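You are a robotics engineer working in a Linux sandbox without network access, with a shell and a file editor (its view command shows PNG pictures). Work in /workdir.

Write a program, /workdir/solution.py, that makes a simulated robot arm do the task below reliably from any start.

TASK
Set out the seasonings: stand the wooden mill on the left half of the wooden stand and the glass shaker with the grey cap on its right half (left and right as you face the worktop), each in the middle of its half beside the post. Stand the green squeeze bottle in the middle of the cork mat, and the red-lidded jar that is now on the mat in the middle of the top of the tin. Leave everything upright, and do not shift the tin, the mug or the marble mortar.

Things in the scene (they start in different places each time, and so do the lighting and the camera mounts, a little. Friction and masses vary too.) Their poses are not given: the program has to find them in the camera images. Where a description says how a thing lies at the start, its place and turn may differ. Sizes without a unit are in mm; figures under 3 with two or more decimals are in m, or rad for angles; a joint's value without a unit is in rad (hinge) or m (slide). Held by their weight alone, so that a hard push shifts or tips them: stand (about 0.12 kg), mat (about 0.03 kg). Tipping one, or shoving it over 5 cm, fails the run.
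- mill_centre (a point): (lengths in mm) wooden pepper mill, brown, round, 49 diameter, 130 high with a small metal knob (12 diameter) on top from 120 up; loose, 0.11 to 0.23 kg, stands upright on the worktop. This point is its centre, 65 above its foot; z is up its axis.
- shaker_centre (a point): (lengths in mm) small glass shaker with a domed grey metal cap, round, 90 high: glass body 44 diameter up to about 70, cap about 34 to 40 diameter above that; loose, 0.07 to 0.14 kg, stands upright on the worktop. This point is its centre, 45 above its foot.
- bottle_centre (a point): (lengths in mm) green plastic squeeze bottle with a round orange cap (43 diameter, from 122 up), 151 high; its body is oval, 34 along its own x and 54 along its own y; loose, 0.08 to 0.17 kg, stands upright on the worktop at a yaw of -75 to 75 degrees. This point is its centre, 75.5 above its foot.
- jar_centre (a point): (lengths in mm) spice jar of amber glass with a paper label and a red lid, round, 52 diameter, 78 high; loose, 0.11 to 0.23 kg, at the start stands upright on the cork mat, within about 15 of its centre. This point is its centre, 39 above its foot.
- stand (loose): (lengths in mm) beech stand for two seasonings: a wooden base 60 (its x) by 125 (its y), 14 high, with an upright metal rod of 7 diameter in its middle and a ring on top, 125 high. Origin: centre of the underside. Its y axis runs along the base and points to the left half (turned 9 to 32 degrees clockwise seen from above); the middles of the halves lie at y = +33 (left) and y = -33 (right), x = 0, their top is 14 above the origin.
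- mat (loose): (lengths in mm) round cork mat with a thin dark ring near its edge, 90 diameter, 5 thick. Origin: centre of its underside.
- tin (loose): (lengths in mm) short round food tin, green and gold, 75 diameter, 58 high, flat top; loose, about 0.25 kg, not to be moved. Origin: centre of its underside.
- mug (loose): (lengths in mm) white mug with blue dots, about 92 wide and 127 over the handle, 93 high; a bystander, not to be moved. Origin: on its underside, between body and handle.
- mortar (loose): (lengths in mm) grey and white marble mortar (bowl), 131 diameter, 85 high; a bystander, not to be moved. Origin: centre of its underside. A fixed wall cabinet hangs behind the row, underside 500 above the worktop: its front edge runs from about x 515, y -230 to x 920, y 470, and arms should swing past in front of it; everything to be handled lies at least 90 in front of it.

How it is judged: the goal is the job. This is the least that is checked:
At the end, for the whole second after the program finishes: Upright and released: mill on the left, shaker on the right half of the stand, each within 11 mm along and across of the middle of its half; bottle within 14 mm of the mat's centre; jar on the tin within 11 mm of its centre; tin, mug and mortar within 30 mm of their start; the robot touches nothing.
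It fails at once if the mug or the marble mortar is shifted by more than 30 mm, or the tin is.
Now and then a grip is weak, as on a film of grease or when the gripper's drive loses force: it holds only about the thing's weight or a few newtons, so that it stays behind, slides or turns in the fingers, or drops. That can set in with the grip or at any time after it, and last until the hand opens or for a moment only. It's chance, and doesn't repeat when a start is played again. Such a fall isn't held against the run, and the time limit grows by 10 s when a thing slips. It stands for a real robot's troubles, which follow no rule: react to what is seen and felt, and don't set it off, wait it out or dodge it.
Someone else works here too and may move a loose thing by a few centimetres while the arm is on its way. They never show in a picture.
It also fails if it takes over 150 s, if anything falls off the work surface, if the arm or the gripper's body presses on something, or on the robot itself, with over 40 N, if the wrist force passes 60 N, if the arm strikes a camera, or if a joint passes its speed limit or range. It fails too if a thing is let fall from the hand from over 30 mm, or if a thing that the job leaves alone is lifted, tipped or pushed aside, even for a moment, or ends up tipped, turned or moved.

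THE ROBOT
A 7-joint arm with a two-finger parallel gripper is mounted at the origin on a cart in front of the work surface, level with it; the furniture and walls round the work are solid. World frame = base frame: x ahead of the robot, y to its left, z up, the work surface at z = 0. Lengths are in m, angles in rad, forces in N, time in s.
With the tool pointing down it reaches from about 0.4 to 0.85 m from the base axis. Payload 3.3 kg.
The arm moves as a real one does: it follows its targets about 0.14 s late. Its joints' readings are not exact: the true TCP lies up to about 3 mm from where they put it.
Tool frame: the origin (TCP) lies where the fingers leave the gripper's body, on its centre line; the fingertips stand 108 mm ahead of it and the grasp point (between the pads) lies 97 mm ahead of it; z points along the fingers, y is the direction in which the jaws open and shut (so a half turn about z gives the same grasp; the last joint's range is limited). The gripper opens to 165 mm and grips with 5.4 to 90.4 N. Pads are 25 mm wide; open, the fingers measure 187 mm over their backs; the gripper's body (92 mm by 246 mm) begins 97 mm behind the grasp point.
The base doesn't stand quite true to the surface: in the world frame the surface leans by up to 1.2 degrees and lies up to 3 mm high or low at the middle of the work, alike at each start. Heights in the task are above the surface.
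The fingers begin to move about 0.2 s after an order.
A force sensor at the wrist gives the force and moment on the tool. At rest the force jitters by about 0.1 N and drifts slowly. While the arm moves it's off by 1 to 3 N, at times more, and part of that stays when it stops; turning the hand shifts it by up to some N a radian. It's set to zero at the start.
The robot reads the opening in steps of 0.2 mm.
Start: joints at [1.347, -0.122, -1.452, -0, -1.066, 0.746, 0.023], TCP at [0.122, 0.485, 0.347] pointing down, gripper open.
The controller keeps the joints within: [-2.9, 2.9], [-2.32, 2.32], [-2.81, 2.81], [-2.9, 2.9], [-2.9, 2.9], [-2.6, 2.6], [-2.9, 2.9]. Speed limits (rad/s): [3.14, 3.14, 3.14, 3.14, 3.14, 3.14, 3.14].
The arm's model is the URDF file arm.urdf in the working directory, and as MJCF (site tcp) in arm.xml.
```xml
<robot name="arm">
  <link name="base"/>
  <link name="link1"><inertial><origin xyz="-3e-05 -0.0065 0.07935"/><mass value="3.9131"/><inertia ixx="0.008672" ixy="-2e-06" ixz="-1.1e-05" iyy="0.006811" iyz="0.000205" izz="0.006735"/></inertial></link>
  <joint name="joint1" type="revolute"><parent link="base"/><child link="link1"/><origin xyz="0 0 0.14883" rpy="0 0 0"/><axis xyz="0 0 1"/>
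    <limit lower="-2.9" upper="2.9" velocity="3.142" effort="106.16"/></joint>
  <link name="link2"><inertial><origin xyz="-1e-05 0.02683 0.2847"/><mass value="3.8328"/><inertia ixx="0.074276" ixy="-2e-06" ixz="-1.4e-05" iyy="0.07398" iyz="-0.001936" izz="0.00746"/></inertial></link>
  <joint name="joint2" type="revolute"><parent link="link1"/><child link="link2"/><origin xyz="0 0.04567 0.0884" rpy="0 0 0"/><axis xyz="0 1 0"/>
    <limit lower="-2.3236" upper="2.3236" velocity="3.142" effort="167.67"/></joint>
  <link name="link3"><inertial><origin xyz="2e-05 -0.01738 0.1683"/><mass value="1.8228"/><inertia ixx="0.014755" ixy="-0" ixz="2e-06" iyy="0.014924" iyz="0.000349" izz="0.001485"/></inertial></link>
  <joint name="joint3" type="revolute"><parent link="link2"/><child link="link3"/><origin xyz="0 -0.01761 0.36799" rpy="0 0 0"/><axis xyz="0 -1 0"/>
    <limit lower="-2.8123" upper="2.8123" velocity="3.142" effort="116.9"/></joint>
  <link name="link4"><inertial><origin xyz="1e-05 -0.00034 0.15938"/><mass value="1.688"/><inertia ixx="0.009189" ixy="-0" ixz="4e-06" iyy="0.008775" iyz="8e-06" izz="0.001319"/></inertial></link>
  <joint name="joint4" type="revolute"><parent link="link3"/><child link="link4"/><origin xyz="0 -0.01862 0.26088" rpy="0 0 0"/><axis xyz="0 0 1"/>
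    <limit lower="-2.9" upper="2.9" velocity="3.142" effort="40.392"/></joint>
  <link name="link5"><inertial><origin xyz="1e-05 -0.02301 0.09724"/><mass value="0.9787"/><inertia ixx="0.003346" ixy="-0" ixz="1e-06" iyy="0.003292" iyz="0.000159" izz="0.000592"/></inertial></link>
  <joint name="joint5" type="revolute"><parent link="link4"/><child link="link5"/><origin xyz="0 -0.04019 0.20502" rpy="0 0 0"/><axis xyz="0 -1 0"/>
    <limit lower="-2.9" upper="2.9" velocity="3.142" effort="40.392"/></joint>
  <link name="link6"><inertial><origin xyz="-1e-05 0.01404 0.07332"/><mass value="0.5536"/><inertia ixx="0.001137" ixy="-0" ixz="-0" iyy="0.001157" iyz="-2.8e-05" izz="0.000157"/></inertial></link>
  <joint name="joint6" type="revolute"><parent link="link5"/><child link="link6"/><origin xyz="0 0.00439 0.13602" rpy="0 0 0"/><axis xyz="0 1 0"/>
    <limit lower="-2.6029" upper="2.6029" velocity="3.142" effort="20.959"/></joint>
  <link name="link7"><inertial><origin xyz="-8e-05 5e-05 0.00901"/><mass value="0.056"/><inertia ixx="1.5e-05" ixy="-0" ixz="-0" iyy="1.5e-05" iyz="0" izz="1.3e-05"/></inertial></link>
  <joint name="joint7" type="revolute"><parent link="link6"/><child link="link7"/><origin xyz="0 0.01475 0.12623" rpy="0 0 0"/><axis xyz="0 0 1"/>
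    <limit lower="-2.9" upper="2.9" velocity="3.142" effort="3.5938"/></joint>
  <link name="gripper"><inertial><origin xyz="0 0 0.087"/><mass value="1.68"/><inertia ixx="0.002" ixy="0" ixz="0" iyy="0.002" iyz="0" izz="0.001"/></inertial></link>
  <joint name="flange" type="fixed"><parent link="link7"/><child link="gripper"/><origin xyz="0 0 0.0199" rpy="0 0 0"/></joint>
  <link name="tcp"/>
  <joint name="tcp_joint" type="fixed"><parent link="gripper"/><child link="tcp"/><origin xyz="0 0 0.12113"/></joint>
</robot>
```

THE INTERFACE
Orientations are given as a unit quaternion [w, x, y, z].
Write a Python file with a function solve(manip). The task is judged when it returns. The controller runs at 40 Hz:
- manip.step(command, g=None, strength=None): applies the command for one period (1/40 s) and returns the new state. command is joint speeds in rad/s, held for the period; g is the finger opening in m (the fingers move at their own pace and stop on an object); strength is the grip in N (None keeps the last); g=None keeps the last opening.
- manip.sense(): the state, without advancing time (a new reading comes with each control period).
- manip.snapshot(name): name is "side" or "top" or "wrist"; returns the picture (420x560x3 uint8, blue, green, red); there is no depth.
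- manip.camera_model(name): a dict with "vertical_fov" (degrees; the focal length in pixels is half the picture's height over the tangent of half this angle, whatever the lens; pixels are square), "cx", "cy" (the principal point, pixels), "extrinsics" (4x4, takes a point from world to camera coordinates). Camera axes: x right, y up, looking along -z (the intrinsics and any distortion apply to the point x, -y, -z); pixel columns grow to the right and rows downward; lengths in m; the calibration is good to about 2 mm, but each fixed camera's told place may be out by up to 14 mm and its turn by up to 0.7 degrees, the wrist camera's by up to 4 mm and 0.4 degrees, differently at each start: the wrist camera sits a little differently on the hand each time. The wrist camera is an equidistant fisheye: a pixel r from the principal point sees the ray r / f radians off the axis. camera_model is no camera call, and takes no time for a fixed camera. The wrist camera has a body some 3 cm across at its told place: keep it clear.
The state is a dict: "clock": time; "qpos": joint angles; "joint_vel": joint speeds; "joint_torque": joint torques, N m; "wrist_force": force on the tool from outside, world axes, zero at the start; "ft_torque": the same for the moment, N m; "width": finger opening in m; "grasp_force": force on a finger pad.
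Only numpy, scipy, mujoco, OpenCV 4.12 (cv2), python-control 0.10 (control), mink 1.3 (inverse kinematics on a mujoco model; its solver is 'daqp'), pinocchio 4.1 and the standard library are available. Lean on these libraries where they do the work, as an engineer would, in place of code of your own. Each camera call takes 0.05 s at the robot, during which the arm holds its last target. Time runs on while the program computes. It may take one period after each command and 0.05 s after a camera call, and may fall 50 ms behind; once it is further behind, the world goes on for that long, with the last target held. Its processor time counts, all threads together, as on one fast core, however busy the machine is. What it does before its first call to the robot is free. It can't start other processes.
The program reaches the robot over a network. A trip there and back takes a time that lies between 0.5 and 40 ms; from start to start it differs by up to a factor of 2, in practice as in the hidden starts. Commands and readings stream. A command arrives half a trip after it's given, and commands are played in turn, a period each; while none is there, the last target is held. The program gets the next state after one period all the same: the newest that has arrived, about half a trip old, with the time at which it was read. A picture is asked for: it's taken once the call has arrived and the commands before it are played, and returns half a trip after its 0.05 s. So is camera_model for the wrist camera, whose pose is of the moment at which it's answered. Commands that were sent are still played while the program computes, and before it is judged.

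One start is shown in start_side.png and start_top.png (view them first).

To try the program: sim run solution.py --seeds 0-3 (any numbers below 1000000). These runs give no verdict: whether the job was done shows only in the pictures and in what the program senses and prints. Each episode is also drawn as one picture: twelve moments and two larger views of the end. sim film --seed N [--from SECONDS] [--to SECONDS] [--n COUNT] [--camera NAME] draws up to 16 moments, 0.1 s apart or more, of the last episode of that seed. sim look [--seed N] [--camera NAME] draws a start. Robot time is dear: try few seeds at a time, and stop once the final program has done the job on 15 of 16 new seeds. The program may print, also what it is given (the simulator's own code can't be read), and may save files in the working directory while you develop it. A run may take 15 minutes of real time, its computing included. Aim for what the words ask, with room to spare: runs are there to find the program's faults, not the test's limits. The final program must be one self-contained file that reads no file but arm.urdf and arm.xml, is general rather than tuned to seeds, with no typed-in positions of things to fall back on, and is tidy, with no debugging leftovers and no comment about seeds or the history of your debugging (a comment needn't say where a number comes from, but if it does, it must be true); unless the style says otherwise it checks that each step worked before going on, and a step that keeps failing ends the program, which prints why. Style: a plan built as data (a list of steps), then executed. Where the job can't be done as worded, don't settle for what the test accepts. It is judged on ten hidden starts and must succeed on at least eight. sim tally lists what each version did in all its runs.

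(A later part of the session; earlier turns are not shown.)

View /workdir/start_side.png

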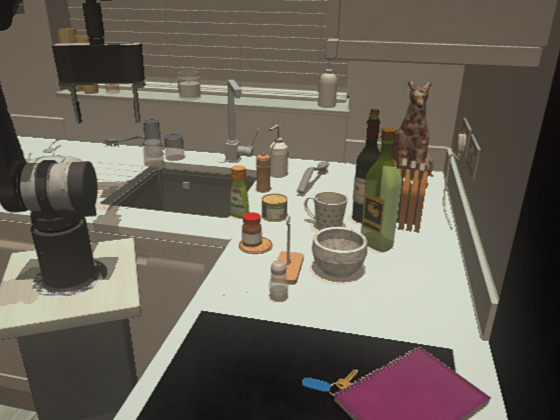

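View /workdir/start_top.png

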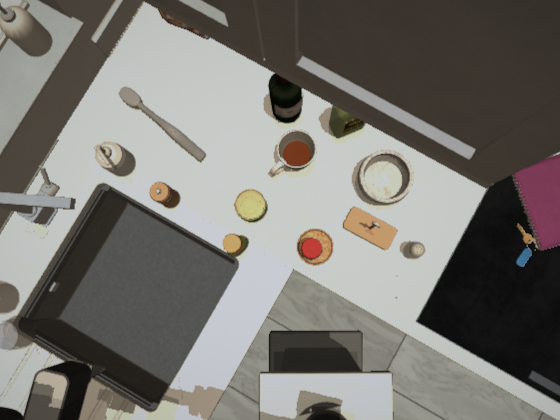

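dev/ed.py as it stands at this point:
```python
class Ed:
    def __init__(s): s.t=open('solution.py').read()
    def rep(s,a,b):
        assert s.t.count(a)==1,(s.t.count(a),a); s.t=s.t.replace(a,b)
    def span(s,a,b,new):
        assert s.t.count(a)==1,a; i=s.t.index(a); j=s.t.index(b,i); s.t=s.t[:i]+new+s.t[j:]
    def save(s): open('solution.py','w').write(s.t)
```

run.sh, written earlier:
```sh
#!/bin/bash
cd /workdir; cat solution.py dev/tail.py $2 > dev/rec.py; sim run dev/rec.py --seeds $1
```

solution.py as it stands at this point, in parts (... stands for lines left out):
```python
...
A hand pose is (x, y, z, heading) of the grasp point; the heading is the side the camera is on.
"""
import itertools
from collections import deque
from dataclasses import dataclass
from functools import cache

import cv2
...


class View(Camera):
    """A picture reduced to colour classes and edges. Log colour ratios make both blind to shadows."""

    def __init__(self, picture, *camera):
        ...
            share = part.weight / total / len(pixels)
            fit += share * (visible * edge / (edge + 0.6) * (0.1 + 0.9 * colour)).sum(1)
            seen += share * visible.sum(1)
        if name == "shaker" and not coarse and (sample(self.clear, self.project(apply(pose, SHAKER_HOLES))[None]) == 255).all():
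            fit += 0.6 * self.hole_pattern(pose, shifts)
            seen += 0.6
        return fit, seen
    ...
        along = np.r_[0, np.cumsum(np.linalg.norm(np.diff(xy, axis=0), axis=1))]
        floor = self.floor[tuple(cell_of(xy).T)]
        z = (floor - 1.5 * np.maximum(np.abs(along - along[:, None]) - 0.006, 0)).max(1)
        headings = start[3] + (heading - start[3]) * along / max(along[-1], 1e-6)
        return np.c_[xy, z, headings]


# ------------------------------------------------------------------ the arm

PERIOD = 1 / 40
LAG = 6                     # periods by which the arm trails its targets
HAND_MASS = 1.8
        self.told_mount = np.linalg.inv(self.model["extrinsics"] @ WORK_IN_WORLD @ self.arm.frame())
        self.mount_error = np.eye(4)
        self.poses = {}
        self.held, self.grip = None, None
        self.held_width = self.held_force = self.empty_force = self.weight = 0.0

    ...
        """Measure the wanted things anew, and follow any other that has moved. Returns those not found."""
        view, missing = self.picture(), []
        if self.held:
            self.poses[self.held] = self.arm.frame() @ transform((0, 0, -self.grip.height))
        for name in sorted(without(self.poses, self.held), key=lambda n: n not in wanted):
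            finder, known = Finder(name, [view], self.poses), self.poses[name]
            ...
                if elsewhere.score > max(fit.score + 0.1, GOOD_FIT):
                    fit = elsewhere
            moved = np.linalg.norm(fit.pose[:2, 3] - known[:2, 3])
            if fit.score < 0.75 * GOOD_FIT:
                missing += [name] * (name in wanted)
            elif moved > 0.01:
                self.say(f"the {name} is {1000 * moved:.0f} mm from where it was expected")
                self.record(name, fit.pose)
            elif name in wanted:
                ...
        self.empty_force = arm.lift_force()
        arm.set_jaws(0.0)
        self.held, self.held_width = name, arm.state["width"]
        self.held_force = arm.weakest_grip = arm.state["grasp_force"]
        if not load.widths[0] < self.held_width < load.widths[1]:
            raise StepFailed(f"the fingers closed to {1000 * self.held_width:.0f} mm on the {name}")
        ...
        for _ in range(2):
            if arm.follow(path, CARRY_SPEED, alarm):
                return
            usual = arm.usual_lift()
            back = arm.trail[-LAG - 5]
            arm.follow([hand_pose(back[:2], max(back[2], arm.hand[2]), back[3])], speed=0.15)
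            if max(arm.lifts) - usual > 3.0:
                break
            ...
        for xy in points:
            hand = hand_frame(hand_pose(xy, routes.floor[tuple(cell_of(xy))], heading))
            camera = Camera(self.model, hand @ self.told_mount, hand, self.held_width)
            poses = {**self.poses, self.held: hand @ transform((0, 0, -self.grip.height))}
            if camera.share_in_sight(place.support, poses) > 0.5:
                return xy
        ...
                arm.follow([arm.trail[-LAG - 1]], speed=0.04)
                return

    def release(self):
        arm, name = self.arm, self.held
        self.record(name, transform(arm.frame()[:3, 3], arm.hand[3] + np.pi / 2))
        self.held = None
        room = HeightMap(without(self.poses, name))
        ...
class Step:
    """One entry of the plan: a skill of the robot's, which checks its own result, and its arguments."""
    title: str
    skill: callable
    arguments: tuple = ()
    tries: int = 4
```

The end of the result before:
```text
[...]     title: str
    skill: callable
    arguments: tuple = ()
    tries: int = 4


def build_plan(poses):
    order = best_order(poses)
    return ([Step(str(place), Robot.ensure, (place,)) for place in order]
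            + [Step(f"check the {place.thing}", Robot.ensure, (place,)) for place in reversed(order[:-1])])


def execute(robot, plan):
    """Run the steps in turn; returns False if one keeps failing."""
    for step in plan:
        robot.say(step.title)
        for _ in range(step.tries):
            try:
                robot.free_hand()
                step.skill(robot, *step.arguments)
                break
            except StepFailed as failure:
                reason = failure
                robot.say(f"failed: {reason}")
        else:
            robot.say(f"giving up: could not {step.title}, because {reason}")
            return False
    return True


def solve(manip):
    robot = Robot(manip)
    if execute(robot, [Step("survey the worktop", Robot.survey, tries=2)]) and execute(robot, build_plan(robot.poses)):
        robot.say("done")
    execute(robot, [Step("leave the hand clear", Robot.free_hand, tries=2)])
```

```bash
cd /workdir; python - <<'E'
import sys;sys.path.insert(0,'dev')
from ed import Ed
e=Ed()
e.span('        headings = start[3] + (heading','\n\n# ------------------------------------------------------------------ the arm','''        return np.c_[xy, z, np.linspace(start[3], heading, len(z))]
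''')
e.rep('''        if name == "shaker" and not coarse and (sample(self.clear, self.project(apply(pose, SHAKER_HOLES))[None]) == 255).all():
''','''        if name == "shaker" and not coarse and sample(self.clear, self.project(apply(pose, SHAKER_HOLES[None]))).all():
''')
e.rep('self.poses[self.held] = self.arm.frame() @ transform((0, 0, -self.grip.height))','self.poses[self.held] = self.arm.frame() @ self.in_hand')
e.rep('self.held: hand @ transform((0, 0, -self.grip.height))}','self.held: hand @ self.in_hand}')
e.rep('self.record(name, transform(arm.frame()[:3, 3], arm.hand[3] + np.pi / 2))','self.record(name, arm.frame() @ self.in_hand)')
e.rep('''        self.held_force = arm.weakest_grip''','''        self.in_hand = transform((0, 0, -self.grip.height), yaw_of(self.poses[name]) - heading)
        self.held_force = arm.weakest_grip''')
e.rep('self.held, self.grip = None, None','self.held = self.grip = self.in_hand = None')
e.rep('skill: callable','skill: Callable')
e.rep('from collections import deque\n','from collections import deque\nfrom collections.abc import Callable\n')
e.rep('''            if fit.score < 0.75 * GOOD_FIT:
                missing += [name] * (name in wanted)
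''','''            if fit.score < 0.75 * GOOD_FIT:
                if name in wanted:
                    missing.append(name)
''')
e.rep('Log colour ratios make both blind to shadows.','Log colour ratios keep shadows mostly out of both.')
e.rep('''            usual = arm.usual_lift()
            back = arm.trail[-LAG - 5]
''','''            usual, back = arm.usual_lift(), arm.trail[-LAG - 5]
''')
e.rep('''    def release(self):
''','''    def release(self):
        """Open as far as the neighbours allow, and rise clear."""
''')
e.save()
E
awk 'length>120' solution.py; F='grep -v -e check.the -e printed -e leave.the -e survey.the'
dev/run.sh 18-19 dev/inj1.py | $F; dev/run.sh 20 dev/inj2.py | $F; sed -n 325,812p solution.py | head -c 29000 >/tmp/mid
```

```bash
cat /tmp/mid
```

```text
seed 18: ran (70.67 s, 9.47 s of it while the program computed)
  peaks (forces smoothed over 0.04 s; joint_speed as a share of its limit): {'wrist_N': 9.68, 'joint_speed': 0.59}; upsets: ['mill was moved 35 mm at 21.8 s']
      9.5 s  stand the mill on the stand
     23.0 s  the mill is 34 mm from where it was expected
    inject mill 29.8083
     30.9 s  failed: the mill slipped
     47.4 s  the mill stands 4.4 mm from its spot
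     47.4 s  stand the jar on the tin
    inject jar 57.9417
     58.5 s  failed: the jar slid down or touched something
     63.0 s  failed: the jar is not standing where it was
     66.1 s  failed: the jar is not standing where it was
     69.2 s  failed: the jar is not standing where it was
     69.2 s  giving up: could not stand the jar on the tin, because the jar is not standing where it was
    rec 42030
seed 19: ran (148.43 s, 10.43 s of it while the program computed)
  peaks (forces smoothed over 0.04 s; joint_speed as a share of its limit): {'wrist_N': 31.15, 'joint_speed': 0.61}
      9.5 s  stand the jar on the tin
    inject jar 28.375
     29.4 s  failed: the jar slipped
     33.0 s  the jar is 30 mm from where it was expected
     38.8 s  failed: the fingers closed to 63 mm on the jar
     47.2 s  failed: the fingers closed to 56 mm on the jar
     65.5 s  the jar stands 0.9 mm from its spot
     65.5 s  stand the bottle on the mat
    inject bottle 72.4917
     73.6 s  failed: the bottle slipped
     88.4 s  the bottle stands 1.7 mm from its spot
     88.4 s  stand the mill on the stand
    inject mill 96.9917
     97.7 s  failed: the mill slid down or touched something
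    115.8 s  the mill stands 1.8 mm from its spot
    115.8 s  stand the shaker on the stand
    inject shaker 124.2167
    125.3 s  failed: the shaker slipped
    128.9 s  the shaker is 24 mm from where it was expected
    142.9 s  the shaker stands 0.8 mm from its spot
    147.0 s  done
    rec 32097
seed 18 drawn, picture: /workdir/pics/film_30_18.png
seed 19 drawn, picture: /workdir/pics/film_30_19.png
2 run
seed 20: ran (119.82 s, 11.15 s of it while the program computed)
  peaks (forces smoothed over 0.04 s; joint_speed as a share of its limit): {'wrist_N': 16.15, 'joint_speed': 0.64}; upsets: ['mill was moved 26 mm at 2.7 s']
      9.5 s  stand the shaker on the stand
     35.0 s  failed: the shaker stands 11 mm from its spot
     46.3 s  the shaker stands 0.7 mm from its spot
     46.3 s  stand the mill on the stand
     62.6 s  failed: the mill stands 15 mm from its spot
     73.8 s  the mill stands 1.4 mm from its spot
     73.8 s  stand the jar on the tin
     89.0 s  failed: the jar stands 12 mm from its spot
     98.8 s  the jar stands 0.2 mm from its spot
     98.8 s  stand the bottle on the mat
    113.9 s  the bottle stands 1.1 mm from its spot
    118.4 s  done
    rec 26341
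seed 20 drawn, picture: /workdir/pics/film_31_20.png
1 run
```

```text
            seen += 0.6
        return fit, seen

    def hole_pattern(self, pose, shifts):
        """How clearly the seven holes of the shaker's cap show at each shift, however the cap is turned."""
        dots = sample(self.dots, self.project(apply(pose, SHAKER_HOLES) + shifts[:, None]))
        sixes = dots[:, 1:].reshape(len(shifts), 6, 6).mean(1)
        ring = (sixes - np.roll(sixes, 3, axis=1)).max(1)
        return np.clip(2.5 * (6 * ring + dots[:, 0] - np.median(dots, axis=1)) / 7, 0, 1)


@dataclass
class Fit:
    pose: np.ndarray
    score: float
    seen: float


def without(poses, name):
    return {other: pose for other, pose in poses.items() if other != name}


def narrowest(name):
    """Half a thing's width where it is narrowest, seen from above."""
    return np.vstack([part.points for part in SHAPES[name]]).max(0)[:2].min()


class Finder:
    """Fits one thing's shape to a set of views, given where the other things are."""

    def __init__(self, name, views, poses):
        self.name = name
        self.views = [(view, view.silhouettes(without(poses, name))) for view in views]
        self.neighbours = [(pose[:3, 3], 0.7 * (narrowest(name) + narrowest(other)))
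                           for other, pose in without(poses, name).items()
                           if not ({name, other} & LOADS.keys() and {name, other} & SUPPORT_TOP.keys())]

    def scan(self, pose, span, step, turns=(0.0,)):
        """The best pose on a grid of shifts and turns about the given one."""
        axis = np.arange(-round(span / step), round(span / step) + 1) * step
        shifts = np.array([(x, y, 0) for x in axis for y in axis])
        fits = []
        for turn in turns:
            trial = transform(pose[:3, 3], turn) @ transform(-pose[:3, 3]) @ pose
            fit, seen = np.sum([view.evidence(self.name, trial, shifts, hiders, step > 0.0025)
                                for view, hiders in self.views], axis=0)
            score = fit / (seen + 0.1 + 0.05 * len(self.views))
            for centre, distance in self.neighbours:
                score[np.linalg.norm((trial[:3, 3] + shifts - centre)[:, :2], axis=1) < distance] = 0
            best = score.argmax()
            fits.append(Fit(transform(shifts[best]) @ trial, score[best], seen[best]))
        return max(fits, key=lambda f: f.score)

    def refine(self, pose, span=0.004):
        """The best pose within span of the given one, from coarse to fine."""
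        turn = {"stand": 0.05, "bottle": 0.3, "mug": 0.25}.get(self.name, 0.0)
        if self.name == "bottle" and all(np.linalg.norm((view.pose - pose)[:2, 3]) < 0.04 for view, _ in self.views):
            turn = 0.0      # from straight above, the cap hides the oval body
        steps = np.array([0, -1, 1, -2, 2]) if turn else np.zeros(1)
        if span > 0.005:
            pose = self.scan(pose, span, 0.004, steps * 2 * turn).pose
        pose = self.scan(pose, 0.0045, 0.0015, steps * turn).pose
        return self.scan(pose, 0.0015, 0.0005, steps * turn / 3)

    def search(self, x_range, y_range, z=0.0):
        """The best pose anywhere in a stretch of the worktop."""
        tile = 0.048
        fits = [self.scan(transform((x, y, z)), tile, 0.006, YAWS.get(self.name, [0.0]))
                for x in np.arange(x_range[0] + tile, x_range[1], 2 * tile)
                for y in np.arange(y_range[0] + tile, y_range[1], 2 * tile)]
        likeliest = sorted(fits, key=lambda f: -f.score)[:2]
        return max((self.refine(f.pose, 0.012) for f in likeliest), key=lambda f: f.score)


def calibrate_mount(views, poses):
    """The correction to the camera's told place on the hand that makes the views agree on where things are."""
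    names = [name for name in poses if name not in BYSTANDERS]
    marks = np.array([apply(poses[name], np.vstack([p.points for p in SHAPES[name] if p.colour]).mean(0))
                      for name in names])
    sightings = []
    for view, (k, name) in itertools.product(views, enumerate(names)):
        fit = Finder(name, [view], poses).refine(poses[name], 0.008)
        if fit.seen > 0.5 and fit.score > GOOD_FIT:
            sightings.append((view, k, view.project(marks[k] + fit.pose[:3, 3] - poses[name][:3, 3])))

    def residuals(x):
        points = marks + np.c_[x[6:].reshape(-1, 2), np.zeros(len(marks))]
        undo = np.linalg.inv(displacement(x[:6]))
        errors = [view.project(apply(view.pose @ undo @ np.linalg.inv(view.pose), points[k])) - pixel
                  for view, k, pixel in sightings]
        return np.r_[np.ravel(errors), x[:3] / 0.003, x[3:6] / 0.005, x[6:] / 0.05]

    return displacement(least_squares(residuals, np.zeros(6 + 2 * len(names)), loss="soft_l1", x_scale=1e-3).x[:6])


# ------------------------------------------------------------------ finding room

CELL, MAP_ORIGIN, MAP_SHAPE = 0.004, np.array([0.1, -0.25]), (176, 278)
SIDE_GAP, TOP_GAP, SLACK = 0.006, 0.008, 0.03


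def cell_of(xy):
    return np.round((xy - MAP_ORIGIN) / CELL).astype(int)


def paint(image, cells, value):
    cv2.fillPoly(image, [np.round(cells[:, ::-1] * 16).astype(np.int32)], value, shift=4)


def grown(points, margin):
    """The convex outline of points in the plane, grown by a margin."""
    hull = cv2.convexHull(points.astype(np.float32))
    return cv2.convexHull((hull + disc(0, 0, margin)).reshape(-1, 2).astype(np.float32))[:, 0]


def footprint(outlines, headings=(0.0,), margin=SIDE_GAP):
    """The cells that outlines in the hand's frame cover, about the centre of a square mask."""
    reach = int(np.ceil((np.linalg.norm(np.vstack(outlines), axis=1).max() + margin) / CELL))
    mask = np.zeros((2 * reach + 1,) * 2, np.uint8)
    for heading, outline in itertools.product(headings, outlines):
        paint(mask, grown(outline @ transform(yaw=heading)[:2, :2].T, margin) / CELL + reach, 1)
    return mask


@cache
def edge_distance():
    inside = np.zeros(MAP_SHAPE, np.uint8)
    paint(inside, (WORKTOP - MAP_ORIGIN) / CELL, 1)
    return cv2.distanceTransform(inside, cv2.DIST_L2, 5) * CELL


class HeightMap:
    """The height of whatever stands on each cell of the worktop.

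    With slack, the seasonings that stand free on it count as that much wider, since someone may shift them.
    """

    def __init__(self, poses, slack=0.0):
        blocks = list(FURNITURE)
        for name, pose in poses.items():
            margin = 0.005 if name in BYSTANDERS else 0.0
            for part in SHAPES[name]:
                points = apply(pose, part.points)
                outline = grown(points[:, :2], margin + slack * (name in LOADS and pose[2, 3] == 0))
                blocks.append((outline, float(points[:, 2].max() + margin)))
        self.heights = np.zeros(MAP_SHAPE, np.float32)
        for outline, height in sorted(blocks, key=lambda block: block[1]):
            paint(self.heights, (outline - MAP_ORIGIN) / CELL, height)

    def under(self, xy, mask):
        cells = np.clip(np.argwhere(mask) - len(mask) // 2 + cell_of(xy), 0, np.array(MAP_SHAPE) - 1)
        return self.heights[cells[:, 0], cells[:, 1]].max()

    def lowest_hand(self, xy, heading, opening, gap=SIDE_GAP):
        """The lowest grasp point height for the empty hand at one place, with room to close."""
        jaws = np.vstack(finger_outlines(opening))
        return max(self.under(xy, footprint([BODY], [heading])) + TOP_GAP - BODY_ABOVE,
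                   self.under(xy, footprint([jaws], [heading], gap)) + TOP_GAP + TIP_BELOW)

    def lowest_approach(self, xy, heading, opening):
        """The lowest height at which the open hand can come up to xy from CLOSE_LOOK behind it."""
        return 0.004 + max(self.lowest_hand(xy - back * direction(heading), heading, opening + 0.01)
                           for back in np.linspace(0.015, CLOSE_LOOK, 4))

    def spare_opening(self, xy, z, heading, width):
        """How much wider than a thing the jaws can open there; 0 if the hand doesn't fit at all."""
        options = [(0.06, SIDE_GAP), (0.04, SIDE_GAP), (0.026, SIDE_GAP), (0.014, SIDE_GAP), (0.01, 0.001)]
        return next((spare for spare, gap in options if self.lowest_hand(xy, heading, width + spare, gap) <= z), 0.0)


class Routes:
    """The safest ways to carry a thing: low, and away from the worktop's edge."""

    def __init__(self, poses, name, grip, headings):
        load, heights = LOADS[name], HeightMap(without(poses, name)).heights
        sweep = np.linspace(*headings, 2 + int(abs(headings[1] - headings[0]) / 0.15))

        def highest(outlines, turns):
            return cv2.dilate(heights, footprint(outlines, turns))

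        self.below = highest([disc(0, 0, load.radius)], [0.0])
        core = cv2.erode(heights, footprint([disc(0, 0, 0.005)]))
        self.can_stand = ((highest([disc(0, 0, load.radius - 0.011)], [0.0]) == core) & (edge_distance() > 0.02)
                          & np.isin(core, np.float32([0.0, *SUPPORT_TOP.values()])))
        self.floor = np.maximum.reduce([self.below + STEP_UP * (self.below > 0) + HOVER + grip,
                                        highest(finger_outlines(load.width), sweep) + TOP_GAP + TIP_BELOW,
                                        highest([BODY], sweep) + TOP_GAP - BODY_ABOVE])
        foot = cv2.dilate(self.floor, np.ones((3, 3), np.uint8)) - grip
        high = ramp(foot, 0.025, 0.06)
        x, y = np.indices(MAP_SHAPE) * CELL + MAP_ORIGIN[:, None, None]
        shifted = HeightMap(without(poses, name), SLACK).heights - heights
        exposed = cv2.dilate(shifted, footprint([disc(0, 0, load.radius + 0.006)])) > 0
        risk = (1 + 3 * high + 4 * cv2.GaussianBlur(high, (0, 0), 4.0) + 2 * exposed
                + 8 * ramp(edge_distance(), 0.045, 0.015) + 30 * (x > wrist_x_limit(y)) + 1000 * (foot > 0.2))
        index = np.arange(risk.size).reshape(MAP_SHAPE)
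        inner = index[2:-2, 2:-2].ravel()
        moves = np.array([(0, 1), (1, 0), (1, 1), (1, -1), (1, 2), (2, 1), (1, -2), (2, -1)])
        a, b = np.broadcast_arrays(inner, inner + (moves @ (MAP_SHAPE[1], 1))[:, None])
        risk, foot = risk.ravel(), foot.ravel()
        cost = np.hypot(*moves.T)[:, None] * CELL * (risk[a] + risk[b]) / 2 + 2 * np.abs(foot[a] - foot[b])
        self.graph = csr_matrix((cost.ravel(), (a.ravel(), b.ravel())), shape=(risk.size,) * 2)

    def spread(self, xy):
        """The cost of the best way from xy to each cell, and the cell before it on that way."""
        source = np.ravel_multi_index(cell_of(xy), MAP_SHAPE)
        cost, before = dijkstra(self.graph, directed=False, indices=source, return_predecessors=True)
        return cost.reshape(MAP_SHAPE), before

    def path(self, start, goal, heading):
        """Hand poses from the hand pose start to just clear of what lies under goal."""
        before = self.spread(goal)[1]
        nodes = [np.ravel_multi_index(cell_of(start[:2]), MAP_SHAPE)]
        while before[nodes[-1]] >= 0:
            nodes.append(before[nodes[-1]])
        xy = np.c_[np.unravel_index(nodes, MAP_SHAPE)] * CELL + MAP_ORIGIN
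        xy = np.vstack([start[:2], xy[1:-1], goal])
        xy = np.vstack([start[:2], gaussian_filter1d(xy, 1.5, axis=0, mode="nearest")[1:-1], goal])
        along = np.r_[0, np.cumsum(np.linalg.norm(np.diff(xy, axis=0), axis=1))]
        floor = self.floor[tuple(cell_of(xy).T)]
        z = (floor - 1.5 * np.maximum(np.abs(along - along[:, None]) - 0.006, 0)).max(1)
        return np.c_[xy, z, np.linspace(start[3], heading, len(z))]


# ------------------------------------------------------------------ the arm

PERIOD = 1 / 40
LAG = 6                     # periods by which the arm trails its targets
HAND_MASS = 1.8


class Arm:
    """Moves the hand along paths in the work frame, and works the gripper."""

    def __init__(self, manip):
        self.manip = manip
        model = mujoco.MjModel.from_xml_path("arm.xml")
        self.target, self.measured = mink.Configuration(model), mink.Configuration(model)
        self.reach = mink.FrameTask("tcp", "site", position_cost=1.0, orientation_cost=0.5, lm_damping=1e-3)
        self.posture = mink.PostureTask(model, cost=np.array([0, 2, 2, 20, 2, 2, 0]) * 1e-3, gain=0.05)
        self.limits = [mink.ConfigurationLimit(model, min_distance_from_limits=0.04),
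                       mink.VelocityLimit(model, {f"joint{i}": 2.4 for i in range(1, 8)})]
        self.state = manip.sense()
        self.target.update(self.state["qpos"])
        self.posture.set_target(self.state["qpos"])
        self.trim = np.zeros(7)
        self.opening = self.state["width"]
        frame = self.frame()
        self.hand = hand_pose(frame[:2, 3], frame[2, 3], yaw_of(frame))
        self.trail = deque([self.hand] * 20, maxlen=20)
        self.lifts = deque([0.0], maxlen=40)
        self.climb = 0.0
        self.weakest_grip = 0.0

    def frame(self):
        """The hand's frame by the joints' readings."""
        self.measured.update(self.state["qpos"])
        tcp = self.measured.get_transform_frame_to_world("tcp", "site").as_matrix()
        return WORLD_IN_WORK @ tcp @ np.linalg.inv(TCP_IN_HAND)

    def tick(self, hand):
        self.reach.set_target(mink.SE3.from_matrix(WORK_IN_WORLD @ hand_frame(hand) @ TCP_IN_HAND))
        speeds = mink.solve_ik(self.target, [self.reach, self.posture], PERIOD, "daqp", limits=self.limits)
        self.target.integrate_inplace(speeds, PERIOD)
        correction = 0.2 * self.trim
        self.trim -= correction
        self.state = self.manip.step(speeds + correction / PERIOD, self.opening, GRIP_FORCE)
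        self.hand = hand
        self.trail.append(hand)
        self.weakest_grip = min(self.weakest_grip, self.state["grasp_force"])
        self.measured.update(self.state["qpos"])
        tcp = self.measured.get_transform_frame_to_world("tcp", "site").rotation()
        climb = tcp.apply(self.measured.get_frame_jacobian("tcp", "site")[:3] @ self.state["joint_vel"])[2]
        self.lifts.append(self.state["wrist_force"][2] + HAND_MASS * (climb - self.climb) / PERIOD)
        self.climb = climb

    def follow(self, poses, speed=0.3, stop=None):
        """Go through hand poses with rounded corners. Returns False if stop() ended the move early."""
        poses = np.vstack([self.hand, *poses])
        steps = np.diff(poses, axis=0)
        times = np.maximum(np.linalg.norm(steps[:, :3], axis=1) / speed, np.abs(steps[:, 3]) / 1.5)
        times = np.r_[0, np.cumsum(times)]
        blend = 3 if speed < 0.05 else 5 if speed < 0.1 else 7 if speed < 0.2 else 9
        ticks = np.arange(1 - blend, times[-1] / PERIOD + blend) * PERIOD
        path = np.stack([np.interp(ticks, times, axis) for axis in poses.T], 1)
        for _ in range(2):
            path = uniform_filter1d(path, blend, axis=0, mode="nearest")
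        for hand in path:
            self.tick(hand)
            if stop and stop():
                return False
        return True

    def wait(self, seconds):
        for _ in range(round(seconds / PERIOD)):
            self.tick(self.hand)

    def settle(self):
        """Let the arm come to rest, and start taking out what the joints fall short of their targets."""
        self.wait(0.3)
        self.trim = np.clip(0.7 * (self.target.q - self.state["qpos"]), -0.004, 0.004)

    def lift_force(self, periods=8):
        """The vertical force on the hand over the last periods, less the hand's own inertia."""
        return np.mean(list(self.lifts)[-periods:])

    def usual_lift(self):
        """That force as it was over the second before."""
        return np.median(list(self.lifts)[:-4])

    def bump(self, vertical=7.0, sideways=16.0):
        """A test for a force on the hand beyond the present one."""
        rest = self.state["wrist_force"].copy()

        def test():
            force = self.state["wrist_force"] - rest
            return force[2] > vertical or np.hypot(*force[:2]) > sideways
        return test

    def move(self, poses, speed=0.3):
        """Follow a path on which nothing should be touched."""
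        if not self.follow(poses, speed, self.bump()):
            self.follow([self.trail[-2 * LAG]], speed=0.15)
            raise StepFailed("the hand touched something on its way")

    def set_jaws(self, opening):
        """Open or close until the fingers come to rest."""
        self.opening = opening
        self.wait(0.3)
        widths = []
        while len(widths) < 4 or (np.ptp(widths[-4:]) > 0.0005 and len(widths) < 60):
            self.tick(self.hand)
            widths.append(self.state["width"])


def wrist_can_turn(xy, heading):
    """Whether the last joint's range allows this heading there."""
    return abs(np.arctan2(xy[1], xy[0]) - heading) < 2.7


# ------------------------------------------------------------------ the job

@dataclass(frozen=True)
class Place:
    """Stand a thing on a support, at y along the support's own y axis, or spare further out than that."""
    thing: str
    support: str
    y: float = 0.0
    spare: float = 0.0

    def spot(self, poses, outward=0.0):
        y = self.y + np.sign(self.y) * (self.spare + outward)
        return apply(poses[self.support], (0, y, SUPPORT_TOP[self.support]))

    def offset(self, poses):
        """How far the thing is from the middle of its place."""
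        return np.linalg.norm(poses[self.thing][:3, 3] - self.spot(poses, -self.spare))

    def __str__(self):
        return f"stand the {self.thing} on the {self.support}"


# The mill stands a little outside the middle of its half, where its head clears the ring on the post.
JOB = (Place("shaker", "stand", -0.033), Place("mill", "stand", 0.033, spare=0.003),
       Place("jar", "tin"), Place("bottle", "mat"))
PLACED_WITHIN, STILL_WITHIN = 0.007, 0.0085
NUDGE = 0.025               # a thing this near its spot is just slid there
POST_DETOUR = 0.016         # a thing comes to the stand this much further from the post, then slides in
SURVEY = [hand_pose((x, y), 0.26, heading) for x, y, heading in
          ((0.43, 0.475, 1.5), (0.44, 0.235, 1.5), (0.335, 0.36, 0.0), (0.315, 0.245, 0.0),
           (0.44, 0.33, -1.3), (0.38, 0.135, -1.3))]
ROW_X, BACK_X, ROW_Y = (0.26, 0.55), (0.47, 0.66), (-0.06, 0.7)


@dataclass
class Grip:
    """How a thing is to be taken and set down."""
    height: float
    take_heading: float
    leave_heading: float
    cost: float


def choose_grip(place, poses, hand_heading=None):
    """The grip height and hand headings that leave most room at both ends with least turning."""
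    load, start, goal = LOADS[place.thing], poses[place.thing][:3, 3], place.spot(poses)
    room = HeightMap(without(poses, place.thing))
    anywhere = np.radians(np.arange(-105, 106, 15))
    leave = anywhere
    if place.support == "stand":
        across = wrap(yaw_of(poses["stand"]), np.pi) + np.array([-np.pi / 2, np.pi / 2])
        leave = (across[:, None] + np.radians([0, -15, 15])).ravel()
    take = np.unique(np.r_[anywhere, leave])

    def crowding(point, height, headings, wanted):
        spare = np.array([room.spare_opening(point[:2], point[2] + height, h, load.width) for h in headings])
        reachable = np.array([wrist_can_turn(point, h) for h in headings])
        return 2 * ramp(spare, wanted, 0.0) + 20 * (spare == 0) + 100 * ~reachable

    behind = start[0] - CLOSE_LOOK * np.cos(take)
    take_cost = 0.1 * np.abs(take) + 100 * np.maximum(behind - wrist_x_limit(start[1]), 0)
    last_look = np.array([room.lowest_approach(start[:2], h, load.width + 0.06) for h in take])
    take_cost = take_cost + 12 * np.maximum(last_look - start[2] - load.grip - 0.06, 0)
    if place.thing == "bottle":
        askew = np.abs(wrap(take - np.pi / 2 - yaw_of(poses["bottle"]), np.pi))
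        take_cost = take_cost + 6 * ramp(askew, 0.2, 1.0)
    if hand_heading is not None:
        take_cost = take_cost + 0.05 * np.abs(take - hand_heading) + 0.1 * (np.abs(take - hand_heading) > 0.05)
    leave_cost = 0.4 * (1 - direction(leave).T @ (goal - start)[:2] / max(np.linalg.norm(goal - start), 0.1))
    grips = []
    for extra in (0.0, 0.012, 0.024):
        height = load.grip + extra
        cost = ((take_cost + crowding(start, height, take, 0.06))[:, None] + 60 * extra
                + leave_cost + crowding(goal, height, leave, 0.026) + 0.7 * np.abs(take[:, None] - leave))
        i, j = np.unravel_index(cost.argmin(), cost.shape)
        grips.append(Grip(height, take[i], leave[j], cost[i, j]))
        if cost[i, j] < 60 * (extra + 0.012):
            break
    return min(grips, key=lambda grip: grip.cost)


def best_order(poses):
    """The order of the job's places with the lowest carrying, the jar leaving the mat before the bottle comes."""
    @cache
    def cost(place, done):
        now = {**poses, **{p.thing: transform(p.spot(poses)) for p in done}}
        grip = choose_grip(place, now)
        routes = Routes(now, place.thing, grip.height, (grip.take_heading, grip.leave_heading))
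        way = routes.spread(now[place.thing][:2, 3])[0][tuple(cell_of(place.spot(now, POST_DETOUR)[:2]))]
        return way + 0.1 * grip.cost

    orders = [order for order in itertools.permutations(JOB)
              if [p.thing for p in order].index("jar") < [p.thing for p in order].index("bottle")]
    return min(orders, key=lambda order: sum(cost(p, frozenset(order[:i])) for i, p in enumerate(order)))


class Robot:
    """The skills that the plan's steps call on, and what is known of the scene."""

    def __init__(self, manip):
        self.manip, self.arm = manip, Arm(manip)
        self.model = manip.camera_model("wrist")
        self.told_mount = np.linalg.inv(self.model["extrinsics"] @ WORK_IN_WORLD @ self.arm.frame())
        self.mount_error = np.eye(4)
        self.poses = {}
        self.held = self.grip = self.in_hand = None
        self.held_width = self.held_force = self.empty_force = self.weight = 0.0

    def say(self, text):
        print(f"{self.arm.state['clock']:5.1f} s  {text}")

    # -- looking

    def picture(self):
        self.arm.settle()
        picture = self.manip.snapshot("wrist")
        self.arm.state = self.manip.sense()
        hand = self.arm.frame()
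        return View(picture, self.model, hand @ self.told_mount @ self.mount_error, hand, self.arm.state["width"])

    def survey(self):
        """Find every thing, and calibrate the camera's mount on them."""
        self.rise()
        self.arm.opening = 0.02
        views = []
        for hand in SURVEY:
            self.arm.move([hand], speed=0.4)
            views.append(self.picture())
        self.poses = {}
        for name in SHAPES:
            z = SUPPORT_TOP["mat"] if name == "jar" else 0.0
            fit = Finder(name, views, self.poses).search(BACK_X if name in BYSTANDERS else ROW_X, ROW_Y, z)
            if fit.score < 0.6 * GOOD_FIT:
                raise StepFailed(f"the {name} was not found")
            self.poses[name] = fit.pose
            if name in ("tin", "shaker"):       # once on the large things, to sharpen the search, and once on all
                error = calibrate_mount(views, self.poses)
                self.mount_error = self.mount_error @ error
                for view in views:
                    view.pose = view.pose @ error
        for name in SHAPES:
            finder, pose = Finder(name, views, self.poses), self.poses[name]
            if name in ("bottle", "mug"):
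                pose = finder.scan(pose, 0.003, 0.0015, np.arange(-1.5, 1.6, 0.125)).pose
            self.record(name, finder.refine(pose).pose)

    def support_height(self, xy):
        """The height of the support that a thing standing at xy rests on."""
        for name, top in SUPPORT_TOP.items():
```

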